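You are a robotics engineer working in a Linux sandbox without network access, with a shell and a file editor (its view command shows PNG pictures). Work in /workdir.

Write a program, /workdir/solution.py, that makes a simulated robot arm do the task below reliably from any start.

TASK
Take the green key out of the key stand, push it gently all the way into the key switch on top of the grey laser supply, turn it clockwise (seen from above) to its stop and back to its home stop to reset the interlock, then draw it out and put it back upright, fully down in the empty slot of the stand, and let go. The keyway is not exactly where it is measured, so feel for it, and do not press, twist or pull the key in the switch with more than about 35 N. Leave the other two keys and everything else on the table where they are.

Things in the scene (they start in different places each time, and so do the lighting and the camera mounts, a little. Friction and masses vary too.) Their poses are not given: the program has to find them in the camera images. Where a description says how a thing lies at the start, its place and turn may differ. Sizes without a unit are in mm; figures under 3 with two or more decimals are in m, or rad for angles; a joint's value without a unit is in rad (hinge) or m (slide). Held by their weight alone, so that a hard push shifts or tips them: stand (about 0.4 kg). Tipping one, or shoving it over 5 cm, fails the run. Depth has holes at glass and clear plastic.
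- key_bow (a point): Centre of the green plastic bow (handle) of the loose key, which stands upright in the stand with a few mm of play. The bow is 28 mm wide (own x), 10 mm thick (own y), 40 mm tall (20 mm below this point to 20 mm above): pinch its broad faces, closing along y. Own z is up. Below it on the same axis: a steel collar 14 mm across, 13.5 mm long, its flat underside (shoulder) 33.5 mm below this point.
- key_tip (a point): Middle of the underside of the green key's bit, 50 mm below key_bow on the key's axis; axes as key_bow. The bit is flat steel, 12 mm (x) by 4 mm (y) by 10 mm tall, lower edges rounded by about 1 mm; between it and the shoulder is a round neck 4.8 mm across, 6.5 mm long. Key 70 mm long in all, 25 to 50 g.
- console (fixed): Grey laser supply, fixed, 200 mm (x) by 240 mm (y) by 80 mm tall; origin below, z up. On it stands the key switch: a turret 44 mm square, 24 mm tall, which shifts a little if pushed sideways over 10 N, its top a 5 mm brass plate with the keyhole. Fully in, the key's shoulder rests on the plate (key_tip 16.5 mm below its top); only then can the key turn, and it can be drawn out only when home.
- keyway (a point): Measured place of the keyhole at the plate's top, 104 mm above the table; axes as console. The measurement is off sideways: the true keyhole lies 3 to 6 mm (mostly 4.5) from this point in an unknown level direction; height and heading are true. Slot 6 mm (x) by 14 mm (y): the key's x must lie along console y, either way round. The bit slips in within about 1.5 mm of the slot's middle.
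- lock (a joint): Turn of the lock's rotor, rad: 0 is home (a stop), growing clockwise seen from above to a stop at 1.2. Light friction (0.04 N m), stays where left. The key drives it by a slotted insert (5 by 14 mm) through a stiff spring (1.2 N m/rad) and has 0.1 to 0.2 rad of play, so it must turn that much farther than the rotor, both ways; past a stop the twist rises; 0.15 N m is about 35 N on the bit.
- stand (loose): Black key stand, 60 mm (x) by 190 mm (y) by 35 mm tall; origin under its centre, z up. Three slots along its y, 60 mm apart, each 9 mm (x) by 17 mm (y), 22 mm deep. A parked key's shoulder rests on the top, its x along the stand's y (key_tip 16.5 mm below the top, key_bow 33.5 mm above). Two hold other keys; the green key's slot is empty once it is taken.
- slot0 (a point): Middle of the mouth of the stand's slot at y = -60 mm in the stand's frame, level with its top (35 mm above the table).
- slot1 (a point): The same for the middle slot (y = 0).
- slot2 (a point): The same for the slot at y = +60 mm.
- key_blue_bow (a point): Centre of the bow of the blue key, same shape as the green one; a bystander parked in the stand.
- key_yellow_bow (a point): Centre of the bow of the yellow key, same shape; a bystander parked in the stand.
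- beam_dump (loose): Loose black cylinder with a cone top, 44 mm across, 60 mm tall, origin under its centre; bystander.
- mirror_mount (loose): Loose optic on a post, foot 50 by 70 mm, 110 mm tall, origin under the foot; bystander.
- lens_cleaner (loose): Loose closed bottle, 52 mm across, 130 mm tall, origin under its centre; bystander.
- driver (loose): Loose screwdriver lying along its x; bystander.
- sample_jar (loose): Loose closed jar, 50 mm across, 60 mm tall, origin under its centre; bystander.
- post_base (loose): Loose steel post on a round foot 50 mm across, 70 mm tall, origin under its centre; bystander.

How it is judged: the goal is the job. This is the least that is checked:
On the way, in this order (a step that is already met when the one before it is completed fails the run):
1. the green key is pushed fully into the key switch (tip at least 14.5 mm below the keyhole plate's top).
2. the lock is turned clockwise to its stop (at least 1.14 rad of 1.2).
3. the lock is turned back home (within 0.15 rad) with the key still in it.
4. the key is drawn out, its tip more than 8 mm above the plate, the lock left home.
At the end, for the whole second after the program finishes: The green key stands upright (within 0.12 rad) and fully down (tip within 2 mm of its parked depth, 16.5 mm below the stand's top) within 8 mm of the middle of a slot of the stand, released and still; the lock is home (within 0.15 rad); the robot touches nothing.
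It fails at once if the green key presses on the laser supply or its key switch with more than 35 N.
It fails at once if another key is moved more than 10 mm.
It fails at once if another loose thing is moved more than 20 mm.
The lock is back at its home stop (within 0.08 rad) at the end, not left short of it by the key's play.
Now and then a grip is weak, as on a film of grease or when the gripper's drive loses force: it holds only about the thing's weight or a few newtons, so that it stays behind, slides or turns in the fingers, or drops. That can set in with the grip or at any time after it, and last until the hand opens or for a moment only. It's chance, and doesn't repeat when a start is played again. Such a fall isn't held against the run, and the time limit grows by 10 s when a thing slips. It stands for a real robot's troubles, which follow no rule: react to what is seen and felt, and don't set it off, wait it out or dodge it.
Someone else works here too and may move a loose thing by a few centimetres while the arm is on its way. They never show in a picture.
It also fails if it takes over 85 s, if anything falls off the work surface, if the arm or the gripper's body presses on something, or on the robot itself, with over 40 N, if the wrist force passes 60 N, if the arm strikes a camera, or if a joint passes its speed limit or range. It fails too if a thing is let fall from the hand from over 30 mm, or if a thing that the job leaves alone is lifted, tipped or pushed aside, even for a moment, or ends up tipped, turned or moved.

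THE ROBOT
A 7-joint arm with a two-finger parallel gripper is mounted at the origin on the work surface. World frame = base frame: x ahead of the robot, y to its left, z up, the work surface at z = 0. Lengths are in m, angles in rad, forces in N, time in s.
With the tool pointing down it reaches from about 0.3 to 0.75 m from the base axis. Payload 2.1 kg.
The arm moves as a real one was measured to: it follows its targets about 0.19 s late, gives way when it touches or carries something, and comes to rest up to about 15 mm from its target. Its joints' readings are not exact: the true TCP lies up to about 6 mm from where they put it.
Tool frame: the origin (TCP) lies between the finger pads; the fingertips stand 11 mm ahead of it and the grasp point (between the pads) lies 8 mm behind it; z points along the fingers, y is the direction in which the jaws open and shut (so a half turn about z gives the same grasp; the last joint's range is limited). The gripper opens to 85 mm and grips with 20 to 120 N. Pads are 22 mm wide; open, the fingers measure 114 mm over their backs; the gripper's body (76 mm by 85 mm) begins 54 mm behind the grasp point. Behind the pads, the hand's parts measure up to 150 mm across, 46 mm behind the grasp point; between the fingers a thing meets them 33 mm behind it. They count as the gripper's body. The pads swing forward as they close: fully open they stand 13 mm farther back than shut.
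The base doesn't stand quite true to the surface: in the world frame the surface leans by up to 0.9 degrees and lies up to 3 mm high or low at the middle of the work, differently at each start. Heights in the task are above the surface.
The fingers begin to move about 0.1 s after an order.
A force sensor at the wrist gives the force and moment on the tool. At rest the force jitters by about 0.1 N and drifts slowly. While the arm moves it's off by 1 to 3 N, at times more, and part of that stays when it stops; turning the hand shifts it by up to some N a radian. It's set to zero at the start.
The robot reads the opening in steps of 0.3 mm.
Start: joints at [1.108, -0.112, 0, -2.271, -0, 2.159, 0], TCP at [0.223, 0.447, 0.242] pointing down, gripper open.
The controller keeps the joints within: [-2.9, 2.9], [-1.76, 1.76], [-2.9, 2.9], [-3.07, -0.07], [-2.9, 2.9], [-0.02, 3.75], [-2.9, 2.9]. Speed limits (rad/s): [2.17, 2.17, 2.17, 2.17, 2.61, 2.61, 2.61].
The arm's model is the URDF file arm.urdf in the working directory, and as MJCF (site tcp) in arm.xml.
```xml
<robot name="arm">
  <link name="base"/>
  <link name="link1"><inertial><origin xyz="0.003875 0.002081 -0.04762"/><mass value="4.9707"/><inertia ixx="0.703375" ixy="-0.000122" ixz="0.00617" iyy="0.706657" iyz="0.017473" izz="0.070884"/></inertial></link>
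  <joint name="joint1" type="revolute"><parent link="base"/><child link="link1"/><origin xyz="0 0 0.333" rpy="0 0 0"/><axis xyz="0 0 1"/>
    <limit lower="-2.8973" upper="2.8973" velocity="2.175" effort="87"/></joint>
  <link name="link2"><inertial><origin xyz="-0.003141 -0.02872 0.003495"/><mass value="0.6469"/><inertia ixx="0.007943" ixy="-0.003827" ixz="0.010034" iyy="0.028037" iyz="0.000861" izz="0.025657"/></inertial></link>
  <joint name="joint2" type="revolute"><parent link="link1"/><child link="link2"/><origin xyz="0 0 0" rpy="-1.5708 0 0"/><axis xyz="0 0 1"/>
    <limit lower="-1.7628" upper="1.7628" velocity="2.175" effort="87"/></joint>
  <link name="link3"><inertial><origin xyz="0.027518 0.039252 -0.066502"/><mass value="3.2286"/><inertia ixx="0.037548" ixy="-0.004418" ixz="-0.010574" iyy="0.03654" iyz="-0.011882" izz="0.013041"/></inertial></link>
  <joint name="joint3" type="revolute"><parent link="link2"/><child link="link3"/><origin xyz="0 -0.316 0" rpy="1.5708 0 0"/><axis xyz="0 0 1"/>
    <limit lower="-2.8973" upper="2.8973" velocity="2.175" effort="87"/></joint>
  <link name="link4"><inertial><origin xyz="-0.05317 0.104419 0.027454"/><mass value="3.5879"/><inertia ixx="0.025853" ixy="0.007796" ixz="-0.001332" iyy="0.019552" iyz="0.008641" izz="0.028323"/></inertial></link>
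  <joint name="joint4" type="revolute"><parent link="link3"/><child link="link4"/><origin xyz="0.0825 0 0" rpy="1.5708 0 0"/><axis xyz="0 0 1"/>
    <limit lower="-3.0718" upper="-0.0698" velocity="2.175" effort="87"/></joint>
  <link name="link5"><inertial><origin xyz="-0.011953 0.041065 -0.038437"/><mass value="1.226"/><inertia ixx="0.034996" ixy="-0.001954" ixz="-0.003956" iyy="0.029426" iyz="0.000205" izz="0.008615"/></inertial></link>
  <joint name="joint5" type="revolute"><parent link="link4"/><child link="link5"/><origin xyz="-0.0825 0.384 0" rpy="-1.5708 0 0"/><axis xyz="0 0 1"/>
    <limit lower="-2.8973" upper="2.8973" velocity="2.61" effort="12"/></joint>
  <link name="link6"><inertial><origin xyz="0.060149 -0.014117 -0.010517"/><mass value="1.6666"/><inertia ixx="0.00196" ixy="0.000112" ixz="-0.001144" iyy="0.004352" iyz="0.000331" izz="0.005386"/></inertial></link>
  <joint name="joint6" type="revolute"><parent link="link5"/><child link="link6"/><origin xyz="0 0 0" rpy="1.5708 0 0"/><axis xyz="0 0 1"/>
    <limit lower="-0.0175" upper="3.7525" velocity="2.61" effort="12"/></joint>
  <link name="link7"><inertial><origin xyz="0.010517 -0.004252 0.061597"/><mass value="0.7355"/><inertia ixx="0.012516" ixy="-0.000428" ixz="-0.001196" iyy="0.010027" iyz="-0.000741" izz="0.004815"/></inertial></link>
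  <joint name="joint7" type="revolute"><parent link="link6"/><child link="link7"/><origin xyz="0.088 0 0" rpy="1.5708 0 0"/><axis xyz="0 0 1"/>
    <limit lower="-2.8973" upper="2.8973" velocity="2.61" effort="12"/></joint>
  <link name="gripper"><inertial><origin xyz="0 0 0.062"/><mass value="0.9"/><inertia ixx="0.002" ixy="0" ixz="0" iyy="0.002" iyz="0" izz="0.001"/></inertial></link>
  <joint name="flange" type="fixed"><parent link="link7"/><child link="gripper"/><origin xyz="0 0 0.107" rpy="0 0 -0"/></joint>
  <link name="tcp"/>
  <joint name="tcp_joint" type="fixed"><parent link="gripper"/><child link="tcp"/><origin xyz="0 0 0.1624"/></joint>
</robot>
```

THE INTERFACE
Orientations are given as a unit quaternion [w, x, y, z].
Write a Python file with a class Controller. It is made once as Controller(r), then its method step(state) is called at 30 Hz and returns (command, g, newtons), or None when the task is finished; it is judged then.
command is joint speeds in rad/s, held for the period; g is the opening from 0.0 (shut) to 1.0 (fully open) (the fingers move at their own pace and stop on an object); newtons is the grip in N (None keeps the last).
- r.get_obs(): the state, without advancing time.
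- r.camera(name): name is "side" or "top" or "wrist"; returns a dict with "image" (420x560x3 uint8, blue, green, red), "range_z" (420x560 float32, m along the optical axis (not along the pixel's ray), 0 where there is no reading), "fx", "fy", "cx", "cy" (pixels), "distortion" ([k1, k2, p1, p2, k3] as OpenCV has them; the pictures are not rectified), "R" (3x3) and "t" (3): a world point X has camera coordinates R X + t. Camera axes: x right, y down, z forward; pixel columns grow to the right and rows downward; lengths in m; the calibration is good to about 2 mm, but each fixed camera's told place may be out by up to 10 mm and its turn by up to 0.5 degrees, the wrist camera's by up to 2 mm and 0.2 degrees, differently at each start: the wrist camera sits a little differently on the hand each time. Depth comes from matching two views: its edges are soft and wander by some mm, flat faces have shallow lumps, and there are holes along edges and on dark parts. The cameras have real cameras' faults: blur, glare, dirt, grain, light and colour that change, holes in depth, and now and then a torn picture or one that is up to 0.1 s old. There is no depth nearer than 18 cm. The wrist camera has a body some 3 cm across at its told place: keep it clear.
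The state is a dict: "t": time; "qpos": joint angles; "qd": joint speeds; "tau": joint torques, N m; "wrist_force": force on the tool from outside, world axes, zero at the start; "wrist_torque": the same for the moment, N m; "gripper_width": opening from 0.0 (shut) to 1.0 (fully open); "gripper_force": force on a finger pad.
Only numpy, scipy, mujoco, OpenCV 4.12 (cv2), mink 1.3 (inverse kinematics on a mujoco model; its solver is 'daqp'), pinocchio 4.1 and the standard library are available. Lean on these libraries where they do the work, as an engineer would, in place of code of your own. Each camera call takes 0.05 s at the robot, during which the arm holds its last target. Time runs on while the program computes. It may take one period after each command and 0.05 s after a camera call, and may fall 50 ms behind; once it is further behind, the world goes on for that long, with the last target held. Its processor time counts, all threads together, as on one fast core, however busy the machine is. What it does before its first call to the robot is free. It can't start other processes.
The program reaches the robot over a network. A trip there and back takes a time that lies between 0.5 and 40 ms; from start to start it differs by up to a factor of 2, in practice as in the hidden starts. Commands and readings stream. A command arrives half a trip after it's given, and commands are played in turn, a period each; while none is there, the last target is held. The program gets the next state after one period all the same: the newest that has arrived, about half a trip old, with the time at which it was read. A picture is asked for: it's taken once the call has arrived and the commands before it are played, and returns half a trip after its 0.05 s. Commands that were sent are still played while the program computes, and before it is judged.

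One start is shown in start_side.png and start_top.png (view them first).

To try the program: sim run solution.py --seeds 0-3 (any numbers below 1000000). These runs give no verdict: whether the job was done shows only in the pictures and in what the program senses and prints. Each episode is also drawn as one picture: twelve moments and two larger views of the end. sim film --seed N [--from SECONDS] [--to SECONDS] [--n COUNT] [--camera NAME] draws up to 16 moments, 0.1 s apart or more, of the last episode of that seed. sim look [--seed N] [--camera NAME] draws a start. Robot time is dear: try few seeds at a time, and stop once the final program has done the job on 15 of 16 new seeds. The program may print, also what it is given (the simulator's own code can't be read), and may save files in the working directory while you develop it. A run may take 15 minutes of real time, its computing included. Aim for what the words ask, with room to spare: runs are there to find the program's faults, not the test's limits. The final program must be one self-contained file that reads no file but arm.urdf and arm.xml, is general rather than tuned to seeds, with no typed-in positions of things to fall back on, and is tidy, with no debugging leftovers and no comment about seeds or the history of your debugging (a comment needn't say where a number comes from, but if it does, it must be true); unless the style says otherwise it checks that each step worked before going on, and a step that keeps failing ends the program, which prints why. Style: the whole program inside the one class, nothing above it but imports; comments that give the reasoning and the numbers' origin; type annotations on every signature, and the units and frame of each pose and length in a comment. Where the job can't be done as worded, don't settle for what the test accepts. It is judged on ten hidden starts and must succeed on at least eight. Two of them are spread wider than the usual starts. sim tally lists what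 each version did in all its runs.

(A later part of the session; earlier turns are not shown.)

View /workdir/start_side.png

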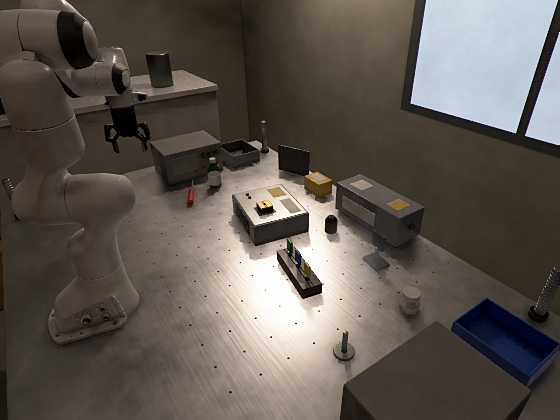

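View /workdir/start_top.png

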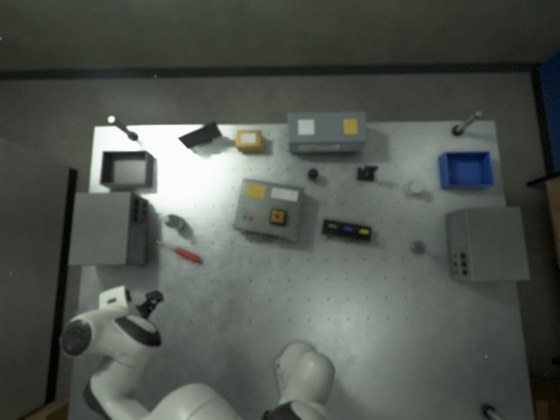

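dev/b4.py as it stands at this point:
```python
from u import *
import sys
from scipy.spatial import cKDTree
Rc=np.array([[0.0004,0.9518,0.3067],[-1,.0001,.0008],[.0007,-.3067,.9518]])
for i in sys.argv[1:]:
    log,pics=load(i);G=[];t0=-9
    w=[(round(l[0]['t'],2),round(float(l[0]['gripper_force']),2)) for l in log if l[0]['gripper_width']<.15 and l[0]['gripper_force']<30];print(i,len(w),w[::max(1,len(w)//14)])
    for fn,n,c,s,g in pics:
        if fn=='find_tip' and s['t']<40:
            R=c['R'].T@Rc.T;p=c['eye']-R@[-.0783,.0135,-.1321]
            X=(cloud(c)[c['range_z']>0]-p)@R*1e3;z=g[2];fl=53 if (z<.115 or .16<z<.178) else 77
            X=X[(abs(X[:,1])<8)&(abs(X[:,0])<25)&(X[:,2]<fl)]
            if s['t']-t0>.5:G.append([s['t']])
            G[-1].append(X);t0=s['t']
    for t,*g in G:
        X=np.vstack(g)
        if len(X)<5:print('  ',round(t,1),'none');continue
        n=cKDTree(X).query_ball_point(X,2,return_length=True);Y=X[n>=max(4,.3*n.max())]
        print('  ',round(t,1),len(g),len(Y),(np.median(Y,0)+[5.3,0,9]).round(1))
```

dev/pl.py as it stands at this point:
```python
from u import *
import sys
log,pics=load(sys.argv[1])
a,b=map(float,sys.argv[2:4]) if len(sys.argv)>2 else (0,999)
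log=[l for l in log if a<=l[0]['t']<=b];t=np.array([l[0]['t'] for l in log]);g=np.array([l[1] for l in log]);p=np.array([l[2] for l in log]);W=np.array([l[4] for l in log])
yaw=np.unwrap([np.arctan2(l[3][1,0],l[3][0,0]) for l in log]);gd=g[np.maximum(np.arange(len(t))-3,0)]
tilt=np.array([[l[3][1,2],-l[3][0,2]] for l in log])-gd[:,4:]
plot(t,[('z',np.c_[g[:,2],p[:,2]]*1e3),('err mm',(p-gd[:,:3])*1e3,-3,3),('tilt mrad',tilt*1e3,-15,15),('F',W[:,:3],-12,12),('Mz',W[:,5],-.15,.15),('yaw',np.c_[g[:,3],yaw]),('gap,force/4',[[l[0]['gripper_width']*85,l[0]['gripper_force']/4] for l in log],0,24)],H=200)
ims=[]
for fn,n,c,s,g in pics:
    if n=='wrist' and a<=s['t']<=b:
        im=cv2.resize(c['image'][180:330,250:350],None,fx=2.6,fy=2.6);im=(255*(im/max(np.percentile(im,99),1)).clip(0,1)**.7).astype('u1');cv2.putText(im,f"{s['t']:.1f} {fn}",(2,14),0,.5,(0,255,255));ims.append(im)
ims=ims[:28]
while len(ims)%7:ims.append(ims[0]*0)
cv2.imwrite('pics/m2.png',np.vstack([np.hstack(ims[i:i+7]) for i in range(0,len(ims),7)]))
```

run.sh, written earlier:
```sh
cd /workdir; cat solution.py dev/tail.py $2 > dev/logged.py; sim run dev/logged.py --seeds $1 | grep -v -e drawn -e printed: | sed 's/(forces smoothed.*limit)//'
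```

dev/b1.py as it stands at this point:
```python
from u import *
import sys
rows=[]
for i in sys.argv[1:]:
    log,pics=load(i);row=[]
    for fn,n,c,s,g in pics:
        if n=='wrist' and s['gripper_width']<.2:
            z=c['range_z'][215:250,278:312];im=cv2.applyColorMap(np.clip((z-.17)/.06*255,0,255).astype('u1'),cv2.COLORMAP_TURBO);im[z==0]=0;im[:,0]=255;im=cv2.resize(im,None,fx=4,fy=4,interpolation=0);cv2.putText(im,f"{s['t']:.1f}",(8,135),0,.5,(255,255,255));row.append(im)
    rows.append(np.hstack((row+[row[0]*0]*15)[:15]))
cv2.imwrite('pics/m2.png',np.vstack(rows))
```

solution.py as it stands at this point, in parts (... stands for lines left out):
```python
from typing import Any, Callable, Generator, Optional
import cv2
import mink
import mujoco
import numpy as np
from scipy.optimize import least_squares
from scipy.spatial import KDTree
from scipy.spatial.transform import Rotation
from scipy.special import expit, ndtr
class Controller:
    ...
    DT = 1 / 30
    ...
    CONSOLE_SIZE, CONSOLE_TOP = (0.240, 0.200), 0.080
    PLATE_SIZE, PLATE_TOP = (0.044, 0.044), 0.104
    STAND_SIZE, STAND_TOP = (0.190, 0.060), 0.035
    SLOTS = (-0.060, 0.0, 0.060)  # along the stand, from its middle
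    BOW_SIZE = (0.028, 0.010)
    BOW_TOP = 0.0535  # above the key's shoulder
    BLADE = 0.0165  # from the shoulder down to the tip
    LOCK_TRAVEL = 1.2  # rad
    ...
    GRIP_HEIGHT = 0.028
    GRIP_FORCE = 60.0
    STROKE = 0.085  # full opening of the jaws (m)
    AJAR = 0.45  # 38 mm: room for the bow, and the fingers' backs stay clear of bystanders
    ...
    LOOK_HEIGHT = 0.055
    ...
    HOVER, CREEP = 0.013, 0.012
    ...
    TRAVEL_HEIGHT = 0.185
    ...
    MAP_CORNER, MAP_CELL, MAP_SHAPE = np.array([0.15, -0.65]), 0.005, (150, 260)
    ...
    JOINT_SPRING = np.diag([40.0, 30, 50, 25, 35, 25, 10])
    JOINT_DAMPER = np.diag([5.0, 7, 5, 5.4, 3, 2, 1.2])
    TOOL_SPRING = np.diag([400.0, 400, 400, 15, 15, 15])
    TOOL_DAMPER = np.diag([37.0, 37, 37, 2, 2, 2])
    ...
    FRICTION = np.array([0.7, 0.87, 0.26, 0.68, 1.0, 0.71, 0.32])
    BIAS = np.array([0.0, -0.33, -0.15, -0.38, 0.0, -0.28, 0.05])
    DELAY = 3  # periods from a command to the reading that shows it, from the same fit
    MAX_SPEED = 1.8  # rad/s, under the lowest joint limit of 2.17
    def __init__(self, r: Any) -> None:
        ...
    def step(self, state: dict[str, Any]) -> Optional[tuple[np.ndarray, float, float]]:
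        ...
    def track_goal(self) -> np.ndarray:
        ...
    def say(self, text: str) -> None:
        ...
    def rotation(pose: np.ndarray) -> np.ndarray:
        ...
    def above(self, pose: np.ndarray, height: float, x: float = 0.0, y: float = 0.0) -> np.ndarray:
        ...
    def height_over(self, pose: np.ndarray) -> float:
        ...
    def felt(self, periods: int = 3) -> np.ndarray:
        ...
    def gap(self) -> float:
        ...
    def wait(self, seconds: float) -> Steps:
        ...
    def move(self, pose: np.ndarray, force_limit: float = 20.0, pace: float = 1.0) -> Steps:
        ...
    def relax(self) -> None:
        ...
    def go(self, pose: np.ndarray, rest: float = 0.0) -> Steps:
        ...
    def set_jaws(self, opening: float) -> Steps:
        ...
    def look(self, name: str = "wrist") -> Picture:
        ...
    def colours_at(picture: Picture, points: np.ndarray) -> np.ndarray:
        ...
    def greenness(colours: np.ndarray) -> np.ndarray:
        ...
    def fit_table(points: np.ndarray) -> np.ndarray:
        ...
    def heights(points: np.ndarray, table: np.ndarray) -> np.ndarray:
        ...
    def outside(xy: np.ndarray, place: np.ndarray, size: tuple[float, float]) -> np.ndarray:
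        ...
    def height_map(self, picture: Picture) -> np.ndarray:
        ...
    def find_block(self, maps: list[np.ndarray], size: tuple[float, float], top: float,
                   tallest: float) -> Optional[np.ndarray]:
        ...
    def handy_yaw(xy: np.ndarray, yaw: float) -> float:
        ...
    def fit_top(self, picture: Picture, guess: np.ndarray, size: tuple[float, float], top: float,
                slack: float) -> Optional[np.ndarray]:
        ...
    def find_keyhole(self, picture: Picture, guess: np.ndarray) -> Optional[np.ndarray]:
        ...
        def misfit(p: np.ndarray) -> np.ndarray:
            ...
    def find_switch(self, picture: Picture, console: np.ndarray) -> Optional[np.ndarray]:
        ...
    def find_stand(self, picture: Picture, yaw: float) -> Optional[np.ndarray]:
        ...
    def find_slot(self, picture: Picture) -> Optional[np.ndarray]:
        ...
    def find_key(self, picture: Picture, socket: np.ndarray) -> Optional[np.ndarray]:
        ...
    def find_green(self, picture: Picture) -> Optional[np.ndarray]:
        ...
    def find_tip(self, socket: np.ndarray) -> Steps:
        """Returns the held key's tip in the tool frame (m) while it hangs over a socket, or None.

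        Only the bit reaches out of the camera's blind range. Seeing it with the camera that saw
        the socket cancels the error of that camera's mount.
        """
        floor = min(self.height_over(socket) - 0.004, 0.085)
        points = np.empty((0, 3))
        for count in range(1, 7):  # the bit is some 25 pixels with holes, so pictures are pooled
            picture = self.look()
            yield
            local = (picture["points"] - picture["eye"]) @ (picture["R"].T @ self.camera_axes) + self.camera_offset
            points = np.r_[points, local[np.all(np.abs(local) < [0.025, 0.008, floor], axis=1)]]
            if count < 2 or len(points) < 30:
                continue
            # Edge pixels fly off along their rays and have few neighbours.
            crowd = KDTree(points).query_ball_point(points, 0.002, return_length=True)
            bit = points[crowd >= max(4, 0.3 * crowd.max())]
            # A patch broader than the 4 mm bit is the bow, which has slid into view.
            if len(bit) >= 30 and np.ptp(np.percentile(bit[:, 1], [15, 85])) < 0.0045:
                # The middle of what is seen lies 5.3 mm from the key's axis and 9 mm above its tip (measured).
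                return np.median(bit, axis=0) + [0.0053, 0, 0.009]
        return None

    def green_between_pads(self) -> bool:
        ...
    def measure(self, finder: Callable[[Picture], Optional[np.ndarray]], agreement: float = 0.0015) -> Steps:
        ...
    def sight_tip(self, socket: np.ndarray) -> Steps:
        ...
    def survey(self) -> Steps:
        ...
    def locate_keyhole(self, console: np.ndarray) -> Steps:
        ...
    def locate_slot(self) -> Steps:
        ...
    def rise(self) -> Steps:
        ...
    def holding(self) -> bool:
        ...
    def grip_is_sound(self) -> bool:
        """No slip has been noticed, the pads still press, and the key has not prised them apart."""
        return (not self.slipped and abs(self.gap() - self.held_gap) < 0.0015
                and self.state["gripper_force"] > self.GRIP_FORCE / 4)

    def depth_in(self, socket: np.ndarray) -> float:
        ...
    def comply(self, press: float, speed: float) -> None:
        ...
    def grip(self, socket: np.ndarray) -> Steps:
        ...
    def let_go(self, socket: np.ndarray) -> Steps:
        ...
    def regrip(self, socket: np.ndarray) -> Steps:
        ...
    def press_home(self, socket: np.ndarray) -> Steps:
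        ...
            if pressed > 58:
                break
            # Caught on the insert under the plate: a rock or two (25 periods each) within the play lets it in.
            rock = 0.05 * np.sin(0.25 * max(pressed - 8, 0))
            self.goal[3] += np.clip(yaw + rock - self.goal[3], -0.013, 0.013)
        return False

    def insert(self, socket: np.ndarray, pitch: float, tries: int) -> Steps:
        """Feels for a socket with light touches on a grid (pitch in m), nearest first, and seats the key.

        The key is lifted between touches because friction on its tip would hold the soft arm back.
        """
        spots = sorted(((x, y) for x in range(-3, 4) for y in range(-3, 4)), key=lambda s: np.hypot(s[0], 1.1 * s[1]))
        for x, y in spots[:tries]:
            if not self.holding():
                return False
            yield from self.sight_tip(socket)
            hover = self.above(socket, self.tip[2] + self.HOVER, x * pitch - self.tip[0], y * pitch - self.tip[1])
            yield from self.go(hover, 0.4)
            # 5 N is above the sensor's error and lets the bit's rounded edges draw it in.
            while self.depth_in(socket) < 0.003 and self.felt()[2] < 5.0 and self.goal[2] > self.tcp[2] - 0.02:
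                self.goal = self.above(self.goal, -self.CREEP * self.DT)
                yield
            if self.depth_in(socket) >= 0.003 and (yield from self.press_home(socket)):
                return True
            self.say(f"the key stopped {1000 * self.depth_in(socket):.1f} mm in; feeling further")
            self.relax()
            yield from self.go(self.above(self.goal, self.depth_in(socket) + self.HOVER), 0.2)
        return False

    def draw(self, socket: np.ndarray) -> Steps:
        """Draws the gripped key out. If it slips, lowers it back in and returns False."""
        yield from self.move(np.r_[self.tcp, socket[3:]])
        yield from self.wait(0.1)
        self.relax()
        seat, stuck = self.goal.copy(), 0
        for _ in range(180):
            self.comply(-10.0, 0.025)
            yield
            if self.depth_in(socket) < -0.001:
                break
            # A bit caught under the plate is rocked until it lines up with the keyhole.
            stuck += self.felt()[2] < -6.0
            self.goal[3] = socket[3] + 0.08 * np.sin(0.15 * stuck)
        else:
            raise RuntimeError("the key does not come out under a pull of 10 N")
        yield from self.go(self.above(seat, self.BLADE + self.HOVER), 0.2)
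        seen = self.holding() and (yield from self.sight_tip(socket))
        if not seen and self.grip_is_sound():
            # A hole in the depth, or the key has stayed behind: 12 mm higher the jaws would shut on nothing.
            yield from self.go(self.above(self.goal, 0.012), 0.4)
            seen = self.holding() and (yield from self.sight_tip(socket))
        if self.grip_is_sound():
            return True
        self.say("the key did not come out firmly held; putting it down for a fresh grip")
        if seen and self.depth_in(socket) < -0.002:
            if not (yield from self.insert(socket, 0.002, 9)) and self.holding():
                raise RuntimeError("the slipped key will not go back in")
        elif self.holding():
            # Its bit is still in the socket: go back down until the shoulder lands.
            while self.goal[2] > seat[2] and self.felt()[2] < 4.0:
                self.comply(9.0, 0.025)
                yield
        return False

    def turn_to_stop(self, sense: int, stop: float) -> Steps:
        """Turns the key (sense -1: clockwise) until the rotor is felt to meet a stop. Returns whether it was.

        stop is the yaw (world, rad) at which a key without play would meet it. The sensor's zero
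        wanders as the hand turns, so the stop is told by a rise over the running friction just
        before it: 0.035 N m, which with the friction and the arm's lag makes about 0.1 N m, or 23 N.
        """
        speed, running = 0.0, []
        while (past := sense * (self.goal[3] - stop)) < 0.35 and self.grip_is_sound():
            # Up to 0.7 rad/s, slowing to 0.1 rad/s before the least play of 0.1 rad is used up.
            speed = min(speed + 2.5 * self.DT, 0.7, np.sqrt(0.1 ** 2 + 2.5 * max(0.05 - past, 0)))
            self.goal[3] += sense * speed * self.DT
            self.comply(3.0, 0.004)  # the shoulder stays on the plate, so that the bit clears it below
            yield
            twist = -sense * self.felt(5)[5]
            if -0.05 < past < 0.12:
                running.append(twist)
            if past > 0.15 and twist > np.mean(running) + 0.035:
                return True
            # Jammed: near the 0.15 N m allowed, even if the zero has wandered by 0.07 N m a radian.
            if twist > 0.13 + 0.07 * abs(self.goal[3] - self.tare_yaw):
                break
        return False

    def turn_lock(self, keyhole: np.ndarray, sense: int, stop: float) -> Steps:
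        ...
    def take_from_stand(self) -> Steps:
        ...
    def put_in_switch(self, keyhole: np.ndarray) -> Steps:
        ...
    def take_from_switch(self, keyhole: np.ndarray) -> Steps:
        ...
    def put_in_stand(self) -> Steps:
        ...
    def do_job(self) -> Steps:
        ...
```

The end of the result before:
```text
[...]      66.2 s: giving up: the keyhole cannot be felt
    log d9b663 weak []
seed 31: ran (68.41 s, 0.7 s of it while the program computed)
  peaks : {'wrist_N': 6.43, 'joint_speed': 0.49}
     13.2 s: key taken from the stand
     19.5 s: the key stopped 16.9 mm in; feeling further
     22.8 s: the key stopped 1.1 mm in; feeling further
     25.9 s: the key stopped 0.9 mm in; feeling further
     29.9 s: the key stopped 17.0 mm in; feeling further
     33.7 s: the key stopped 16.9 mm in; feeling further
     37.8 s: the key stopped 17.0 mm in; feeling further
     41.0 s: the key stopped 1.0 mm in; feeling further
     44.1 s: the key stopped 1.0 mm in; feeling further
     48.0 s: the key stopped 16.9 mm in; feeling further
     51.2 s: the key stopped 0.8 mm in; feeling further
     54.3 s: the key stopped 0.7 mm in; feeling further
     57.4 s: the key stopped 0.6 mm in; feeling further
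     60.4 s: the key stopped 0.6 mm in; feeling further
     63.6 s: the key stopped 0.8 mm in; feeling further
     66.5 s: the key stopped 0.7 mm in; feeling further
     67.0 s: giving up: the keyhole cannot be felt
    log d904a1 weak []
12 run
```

```bash
cd /workdir; sed -i 's/;return ok$/\n        return ok/' dev/tail.py; grep -n -B3 "return ok" dev/tail.py | cut -c1-120; python dev/b4.py 76d95c cc9b17 79231e fe41d9; rm data/r_*; bash dev/run.sh 109,22,29,32
```

```text
18-        f0=s.felt(6)[:3];o0=(s.tcp+s.axes@s.tip-socket[:3])@s.rotation(socket)*1e3
19-        ok=yield from super().press_home(socket);R=s.rotation(socket)
20-        if not ok or s.slipped:s.say(f"   tip {(s.tip*1e3).round(1)} entry {o0[:2].round(1)} F {(f0@R).round(1)} seat
21:        return ok
76d95c 146 [(11.28, 0.54), (15.15, 19.51), (15.48, 19.52), (15.82, 19.52), (16.25, 19.52), (16.58, 19.52), (16.92, 19.52), (17.25, 19.52), (17.58, 19.52), (17.92, 19.52), (18.25, 19.52), (18.58, 19.52), (18.92, 19.52), (19.25, 19.52), (19.58, 19.59)]
   13.0 2 52 [ 1.3 -0.6 46.2]
   15.9 2 48 [ 1.3 -0.2 45.6]
cc9b17 163 [(11.28, 0.43), (11.92, 7.1), (12.28, 7.12), (12.65, 7.12), (13.02, 7.12), (13.59, 7.12), (13.96, 7.12), (14.32, 7.12), (14.69, 7.12), (15.06, 7.12), (15.43, 7.12), (15.79, 7.12), (16.16, 7.12), (16.52, 7.11), (16.89, 7.57)]
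   13.1 4 93 [ 0.4 -0.1 46.6]
   23.1 2 49 [ 0.1 -0.5 45.5]
   25.9 2 40 [ 0.3  0.  46.3]
   30.1 2 44 [ 0.4 -0.1 46.2]
   34.3 2 47 [ 0.4 -0.2 47.5]
   39.4 2 52 [ 0.2  0.1 46.1]
79231e 137 [(11.32, 0.39), (12.56, 10.67), (12.86, 10.67), (13.26, 10.67), (13.71, 10.67), (14.01, 10.67), (14.31, 10.67), (14.61, 10.67), (14.91, 10.67), (15.21, 10.67), (15.51, 10.81), (15.81, 10.68), (16.11, 10.68), (16.41, 10.74), (16.71, 10.68), (17.01, 8.86)]
   13.1 5 67 [ 1.   0.9 44.6]
   23.1 2 54 [ 0.4  0.9 45.7]
   26.1 2 50 [ 0.1  1.5 46.1]
   30.4 2 48 [ 0.3  1.5 45.1]
   34.5 2 51 [ 0.1  1.5 45.4]
   37.5 2 49 [ 0.2  1.4 45.1]
fe41d9 243 [(11.25, 0.39), (12.08, 19.99), (12.65, 20.0), (13.32, 20.0), (13.88, 20.01), (14.45, 20.0), (15.02, 20.0), (15.58, 20.0), (16.25, 20.0), (16.82, 20.0), (17.38, 20.0), (17.95, 20.0), (18.52, 20.0), (19.08, 20.87), (19.65, 20.08)]
   13.0 2 46 [ 1.2 -0.1 46.9]
   15.8 2 47 [ 1.  -0.  45.8]
seed 109: ran (40.89 s, 0.91 s of it while the program computed)
  peaks : {'wrist_N': 7.34, 'joint_speed': 0.49}
     13.1 s: key taken from the stand
     19.6 s: key 16.9 mm deep in the switch
     23.4 s: far stop felt with the key at 1.42 rad
     27.6 s: home stop felt with the key at -0.23 rad
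     39.6 s: done: the key stands in its slot again
    log 1d8a27 weak []
seed 22: ran (39.99 s, 1.0 s of it while the program computed)
  peaks : {'wrist_N': 5.95, 'joint_speed': 0.53}
     13.1 s: key taken from the stand
     19.4 s: key 16.9 mm deep in the switch
     22.9 s: far stop felt with the key at 1.40 rad
     27.0 s: home stop felt with the key at -0.22 rad
     38.6 s: done: the key stands in its slot again
    log be7ecf weak []
seed 29: ran (40.23 s, 0.91 s of it while the program computed)
  peaks : {'wrist_N': 6.08, 'joint_speed': 0.47}
     13.1 s: key taken from the stand
     19.1 s: key 16.8 mm deep in the switch
     22.9 s: far stop felt with the key at 1.42 rad
     27.1 s: home stop felt with the key at -0.23 rad
     38.9 s: done: the key stands in its slot again
    log d2b510 weak []
seed 32: ran (45.03 s, 0.86 s of it while the program computed)
  peaks : {'wrist_N': 6.32, 'joint_speed': 0.49}
     13.1 s: key taken from the stand
     16.1 s: the key has shifted in the fingers
     19.4 s:    tip [ 0.5  0.6 48.6] entry [-0.3  0.1] F [ 0.2 -0.2  0.1] seat [ 0.6  0.7 17.3] F [-0.6 -1.2 -5.1]
     19.4 s: key 17.3 mm deep in the switch
     19.4 s: the grip is weak; gripping the key afresh in the switch
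     27.9 s: far stop felt with the key at 1.41 rad
     31.9 s: home stop felt with the key at -0.21 rad
     43.7 s: done: the key stands in its slot again
    log deda40 weak [13.9]
4 run
```

```bash
cd /workdir; python - <<'E'
s=open('solution.py').read()
def rep(a,b):
    global s
    assert s.count(a)==1,a
    s=s.replace(a,b)
rep('self.state["gripper_force"] > self.GRIP_FORCE / 4','self.state["gripper_force"] > 0.7 * self.GRIP_FORCE')
rep('''            # A patch broader than the 4 mm bit is the bow, which has slid into view.
''','''            # After a long slide the bow comes into view too: it lies higher, and is broader than the 4 mm bit.
            bit = bit[bit[:, 2] > bit[:, 2].max(initial=0) - 0.016]
''')
a=s.index("    def insert");b=s.index("    def turn_to_stop")
s=s[:a]+'''    def insert(self, socket: np.ndarray, pitch: float, tries: int) -> Steps:
        """Feels for a socket with light touches on a grid (pitch in m) and seats the key. Returns whether it did.

        The key is lifted between touches because friction on its tip would hold the soft arm back.
        """
        # Offsets along the socket's x and y (m), nearest first.
        grid = sorted((pitch * np.array([x, y]) for x in range(-2, 3) for y in range(-2, 3)), key=np.linalg.norm)
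        misses = 0
        for _ in range(tries):
            if not self.holding():
                break
            yield from self.sight_tip(socket)
            yield from self.go(self.above(socket, self.tip[2] + self.HOVER, *(grid[misses] - self.tip[:2])), 0.4)
            # 5 N is above the sensor's error and lets the bit's rounded edges draw it in.
            while self.depth_in(socket) < 0.003 and self.felt()[2] < 5.0 and self.goal[2] > self.tcp[2] - 0.02:
                self.goal = self.above(self.goal, -self.CREEP * self.DT)
                yield
            if self.depth_in(socket) >= 0.003 and (yield from self.press_home(socket)):
                return True
            depth = self.depth_in(socket)
            self.say(f"the key stopped {1000 * depth:.1f} mm in; feeling further")
            if depth > -0.002:
                misses += 1
            else:
                # Met early: the key has slid down, perhaps into the socket. Lift it clear and look again.
                self.tip[2] -= depth
                self.slipped, depth = True, self.BLADE
            self.relax()
            yield from self.go(self.above(self.goal, depth + self.HOVER), 0.2)
        return False

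    def draw(self, socket: np.ndarray) -> Steps:
        """Draws the gripped key out. If the grip fails, leaves the key in the socket and returns False."""
        yield from self.move(np.r_[self.tcp, socket[3:]])
        yield from self.wait(0.1)
        self.relax()
        seat, stuck = self.goal.copy(), 0
        for _ in range(180):
            if self.depth_in(socket) < -0.001 or not self.grip_is_sound():
                break
            self.comply(-10.0, 0.025)
            yield
            # A bit caught under the plate is rocked until it lines up with the keyhole.
            stuck += self.felt()[2] < -6.0
            self.goal[3] = socket[3] + 0.08 * np.sin(0.15 * stuck)
        else:
            raise RuntimeError("the key does not come out under a pull of 10 N")
        seen = False
        if self.depth_in(socket) < 0.002:
            # An unseen bit means a hole in the depth or a key left behind; 12 mm higher the jaws would shut.
            for extra in (0.0, 0.012):
                if not seen and self.holding():
                    yield from self.go(self.above(seat, self.BLADE + self.HOVER + extra), 0.2)
                    seen = yield from self.sight_tip(socket)
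            if self.grip_is_sound():
                return True
        self.say("the grip is weak; putting the key down for a fresh one")
        if seen and self.depth_in(socket) < -0.002:
            if not (yield from self.insert(socket, 0.002, 9)) and self.holding():
                raise RuntimeError("the slipped key will not go back in")
        else:
            # The bit is still in the socket: back down until the shoulder lands.
            while self.holding() and self.goal[2] > seat[2] and self.felt()[2] < 4.0:
                self.comply(9.0, 0.025)
                yield
        return False

'''+s[b:]
open('solution.py','w').write(s)
E
cat > dev/f.py <<'E'
_C=Controller
class Controller(_C):
    def __init__(s,r):
        super().__init__(r)
        for m in open('dev/modes').read().split():
            try: os.mkdir('data/mode_'+m);s.mode=m;break
            except FileExistsError: pass
        print('MODE',s.mode);s.n=0;s.blind=0;s.fake=False
    def grip(s,socket):
        s.n+=1;h={'slide25':.025,'touch8':.008}.get(s.mode,0)*(s.n==1)
        s.GRIP_HEIGHT=.028+h
        if h:s.green_between_pads=lambda:True
        ok=yield from super().grip(socket)
        s.GRIP_HEIGHT=.028;s.tip[2]-=h
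        if h:s.blind=1+(s.mode=='touch8')
        return ok
    def sight_tip(s,socket):
        if s.blind:s.blind-=1;return True
        return (yield from super().sight_tip(socket))
    def locate_keyhole(s,c):
        k=yield from super().locate_keyhole(c)
        if s.mode=='flip':s.stand[3]-=np.pi
        return s.above(k,0,.003,-.0033) if s.mode=='flip' else k
    def locate_slot(s):
        if s.mode=='touch8':s.stand=s.stand+[.035,-.035,0,.25,0,0]
        return (yield from super().locate_slot())
    def draw(s,socket):
        if s.mode=='behind' and s.n in(1,2) and (s.n==1 or socket[2]>.08):s.fake=True;yield from s.wait(.3)
        ok=yield from super().draw(socket);s.fake=False
        return ok
    def step(s,st):
        if s.fake and s.tcp[2]-s.key_seen[2]>.066:s.fake=False
        if s.fake:st=dict(st,gripper_force=60.,gripper_width=s.held_gap/.085)
        o=super().step(st)
        return (o[0],.135,o[2]) if s.fake and o else o
E
echo slide25 touch8 flip behind > dev/modes; rm -rf data/mode_* data/r_*; bash dev/run.sh 33-36 dev/f.py
```

```text
seed 33: ran (48.71 s, 0.95 s of it while the program computed)
  peaks : {'wrist_N': 10.37, 'joint_speed': 0.61}
    MODE touch8
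      8.1 s:    stand moved [-0.03   0.029  0.004 -0.209]
     12.3 s: key taken from the stand
     19.4 s:    tip [ 0.   0.  44.5] entry [-0.2  0.1] F [-0.2 -0.4  0.1] seat [0.7 0.5 9. ] F [ -0.9  -1.9 -10.7]
     19.4 s: the key stopped 9.0 mm in; feeling further
     20.2 s: the key has shifted in the fingers
     23.5 s:    tip [ 1.   0.  54.3] entry [-1.2  0.6] F [ 0.6  0.2 -1.2] seat [-0.4  0.6 18.6] F [ 0.4 -0.9 -4.5]
     23.5 s: key 18.6 mm deep in the switch
     23.5 s: the grip is weak; gripping the key afresh in the switch
     31.9 s: far stop felt with the key at 1.41 rad
     36.0 s: home stop felt with the key at -0.22 rad
     41.9 s:    stand moved [-0.035  0.035 -0.    -0.251]
     47.4 s: done: the key stands in its slot again
    log e5314d weak []
seed 34: ran (57.48 s, 1.07 s of it while the program computed)
  peaks : {'wrist_N': 6.62, 'joint_speed': 0.56}
    MODE flip
     16.1 s: key taken from the stand
     24.7 s: the key stopped 0.5 mm in; feeling further
     25.4 s: the key has shifted in the fingers
     28.7 s:    tip [-2.3  0.6 47.9] entry [-2.7 -1.6] F [-0.4 -0.2 -0.1] seat [-1.3  3.3 19.8] F [-0.3 -0.3 -4.3]
     28.7 s: key 19.8 mm deep in the switch
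     28.7 s: the grip is weak; gripping the key afresh in the switch
     37.2 s: far stop felt with the key at 1.41 rad
     41.3 s: home stop felt with the key at -0.22 rad
     56.1 s: done: the key stands in its slot again
    log 8bf431 weak []
seed 35: ran (48.77 s, 0.97 s of it while the program computed)
  peaks : {'wrist_N': 5.52, 'joint_speed': 0.59}
    MODE behind
     15.0 s: the grip is weak; putting the key down for a fresh one
     21.2 s: key taken from the stand
     27.5 s: key 16.8 mm deep in the switch
     31.2 s: far stop felt with the key at 1.41 rad
     35.2 s: home stop felt with the key at -0.21 rad
     47.4 s: done: the key stands in its slot again
    log fb3891 weak [14.3, 35.3]
seed 36: ran (43.63 s, 1.02 s of it while the program computed)
  peaks : {'wrist_N': 7.01, 'joint_speed': 0.52}
    MODE slide25
     12.1 s: key taken from the stand
     14.7 s: the key has shifted in the fingers
     18.0 s:    tip [-0.3  0.1 70.7] entry [-0.6 -0.1] F [-0.4 -0.  -0.8] seat [-0.2  0.8 18.1] F [-0.6 -1.1 -5. ]
     18.0 s: key 18.1 mm deep in the switch
     18.0 s: the grip is weak; gripping the key afresh in the switch
     26.5 s: far stop felt with the key at 1.41 rad
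     30.6 s: home stop felt with the key at -0.22 rad
     42.3 s: done: the key stands in its slot again
    log c381de weak []
4 run
```

```bash
cd /workdir; python dev/b4.py 8bf431; python dev/b1.py 8bf431 c381de; python - <<'E'
s=open('dev/f.py').read()
s=s.replace("s.n in(1,2) and (s.n==1 or socket[2]>.08):s.fake=True;","s.n==1 and socket[2]>.08:s.fake=True;s.key_seen=socket[:3];")
open('dev/f.py','w').write(s)
E
cp pics/m2.png pics/m3.png; python dev/pl.py 8bf431 10 57
echo behind > dev/modes; rm -rf data/mode_*; bash dev/run.sh 37 dev/f.py
```

View /workdir/pics/m3.png

View /workdir/pics/m.png

```text
8bf431 2 [(14.15, 0.27), (33.14, 2.09)]
   15.9 2 42 [-2.6  0.9 47.2]
   21.9 3 41 [-2.6  0.7 47.3]
   25.2 3 44 [-2.3  0.5 47.9]
seed 37: ran (53.17 s, 1.01 s of it while the program computed)
  peaks : {'wrist_N': 6.76, 'joint_speed': 0.58}
    MODE behind
     13.1 s: key taken from the stand
     19.3 s: key 16.8 mm deep in the switch
     22.8 s: far stop felt with the key at 1.40 rad
     26.7 s: home stop felt with the key at -0.20 rad
     28.9 s: the key has shifted in the fingers
     28.9 s: the grip is weak; putting the key down for a fresh one
     35.5 s: the grip is weak; putting the key down for a fresh one
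     51.8 s: done: the key stands in its slot again
    log de1d73 weak [34.8]
1 run
```

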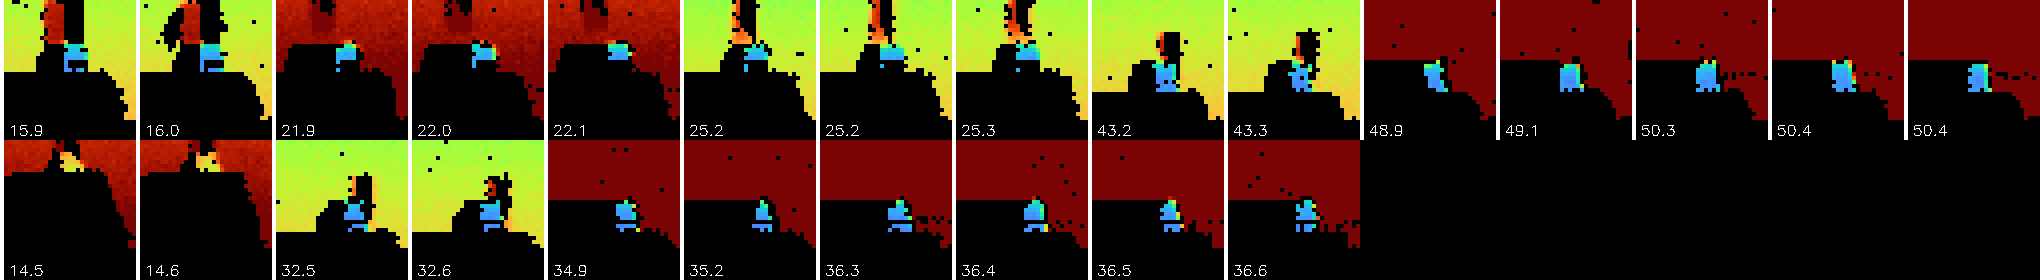

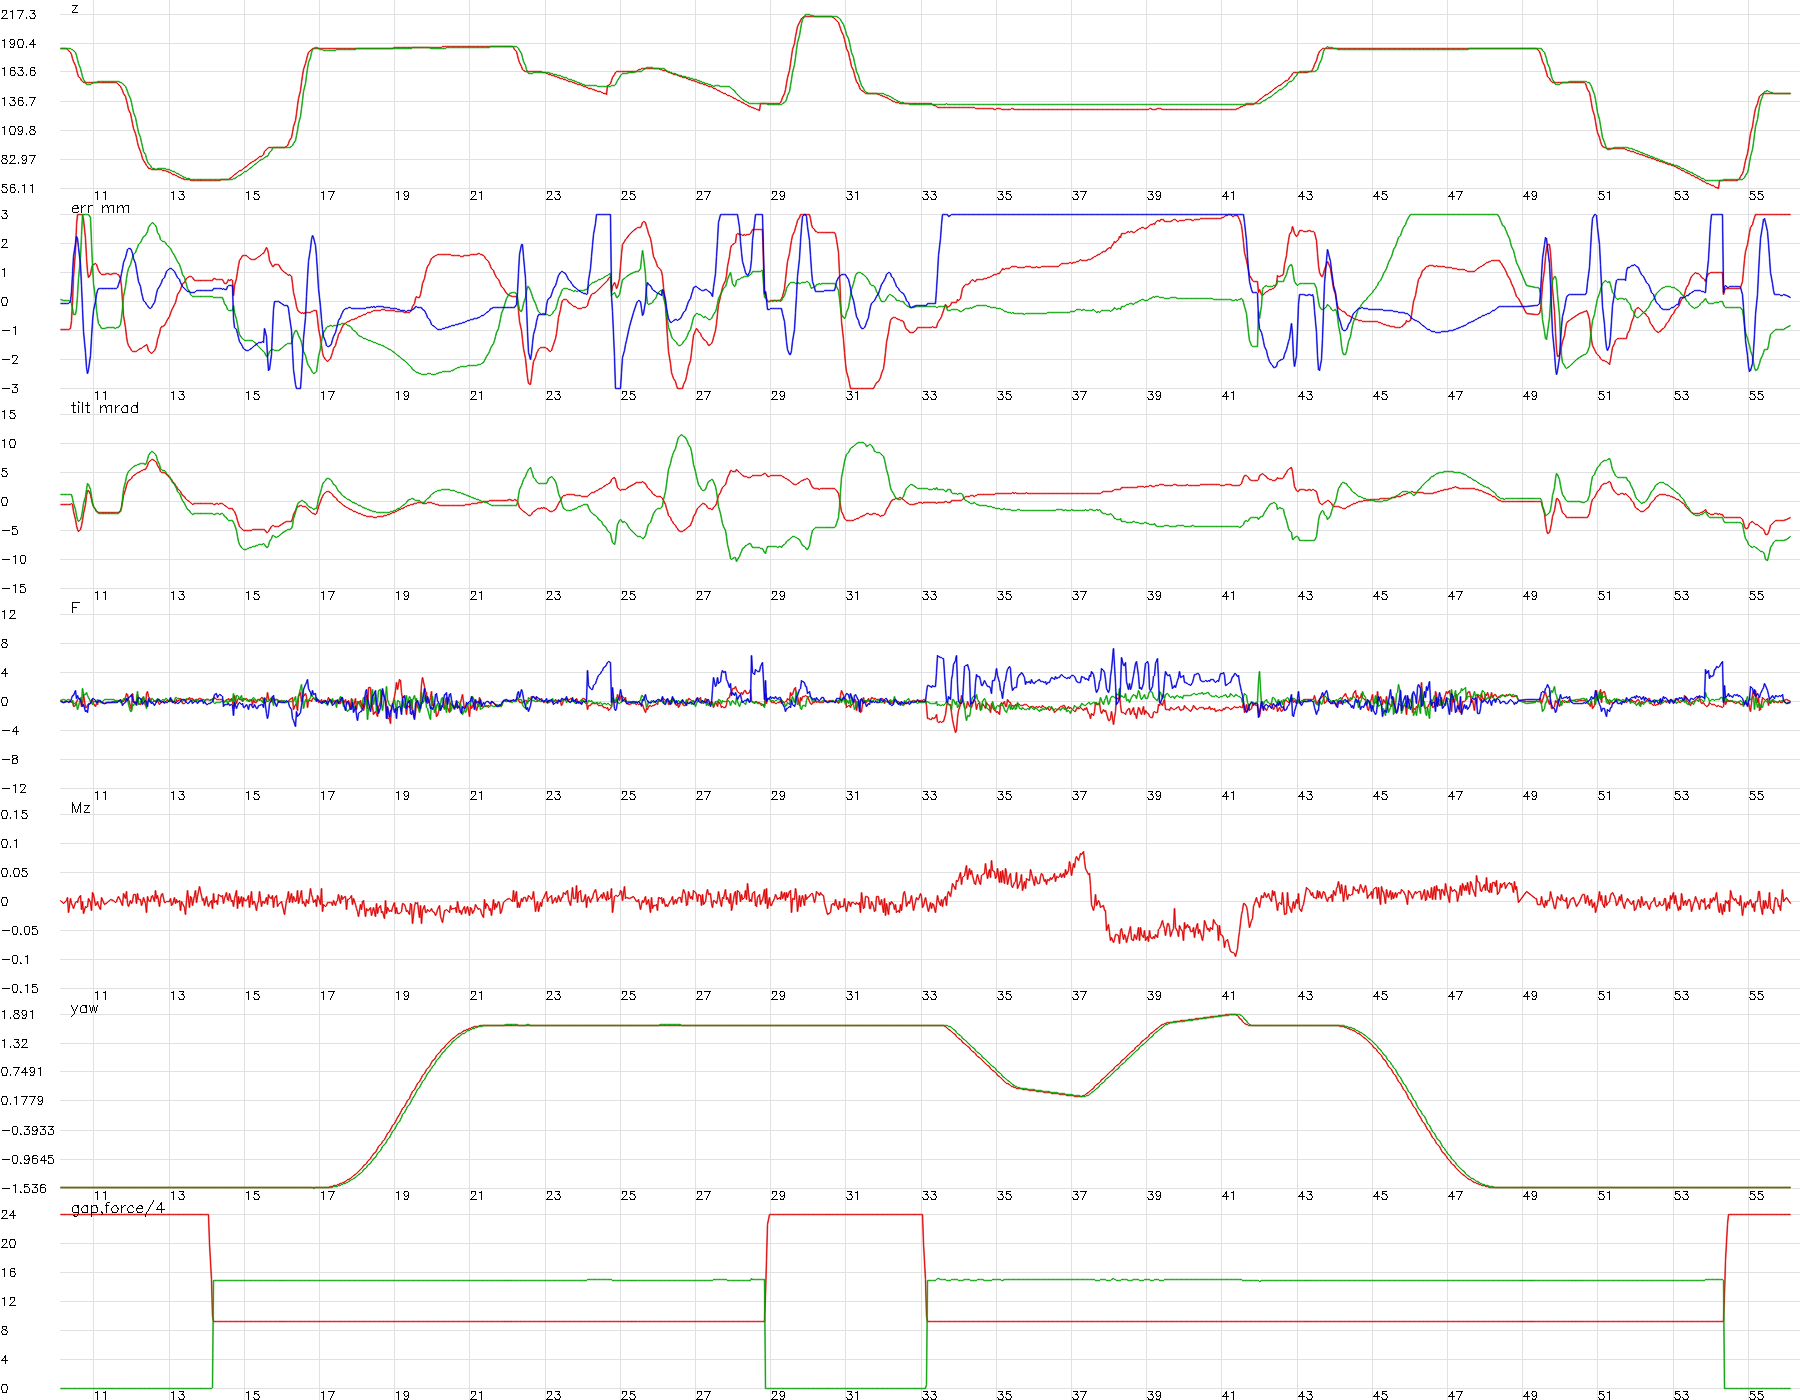

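```bash
cd /workdir; python dev/b4.py de1d73; sed -i 's/215:250,278:312/195:245,275:312/' dev/b1.py; python dev/b1.py de1d73 fb3891 c381de; cp pics/m2.png pics/m3.png; python dev/pl.py de1d73 26 43
```

View /workdir/pics/m3.png

View /workdir/pics/m.png

```text
de1d73 32 [(11.23, 0.38), (30.21, 0.1), (34.48, 0.19), (34.81, 27.4), (34.88, 26.49), (34.94, 26.42), (35.01, 27.07), (35.08, 26.65), (35.14, 26.44), (35.21, 26.43), (35.27, 26.35), (35.34, 24.33), (35.41, 24.25), (35.48, 24.17), (35.54, 24.15), (35.61, 24.14)]
   13.0 2 45 [ 1.1  0.6 45.7]
   15.7 2 44 [ 1.   0.5 45.1]
   28.8 2 18 [ 1.7 -1.9 60. ]
```

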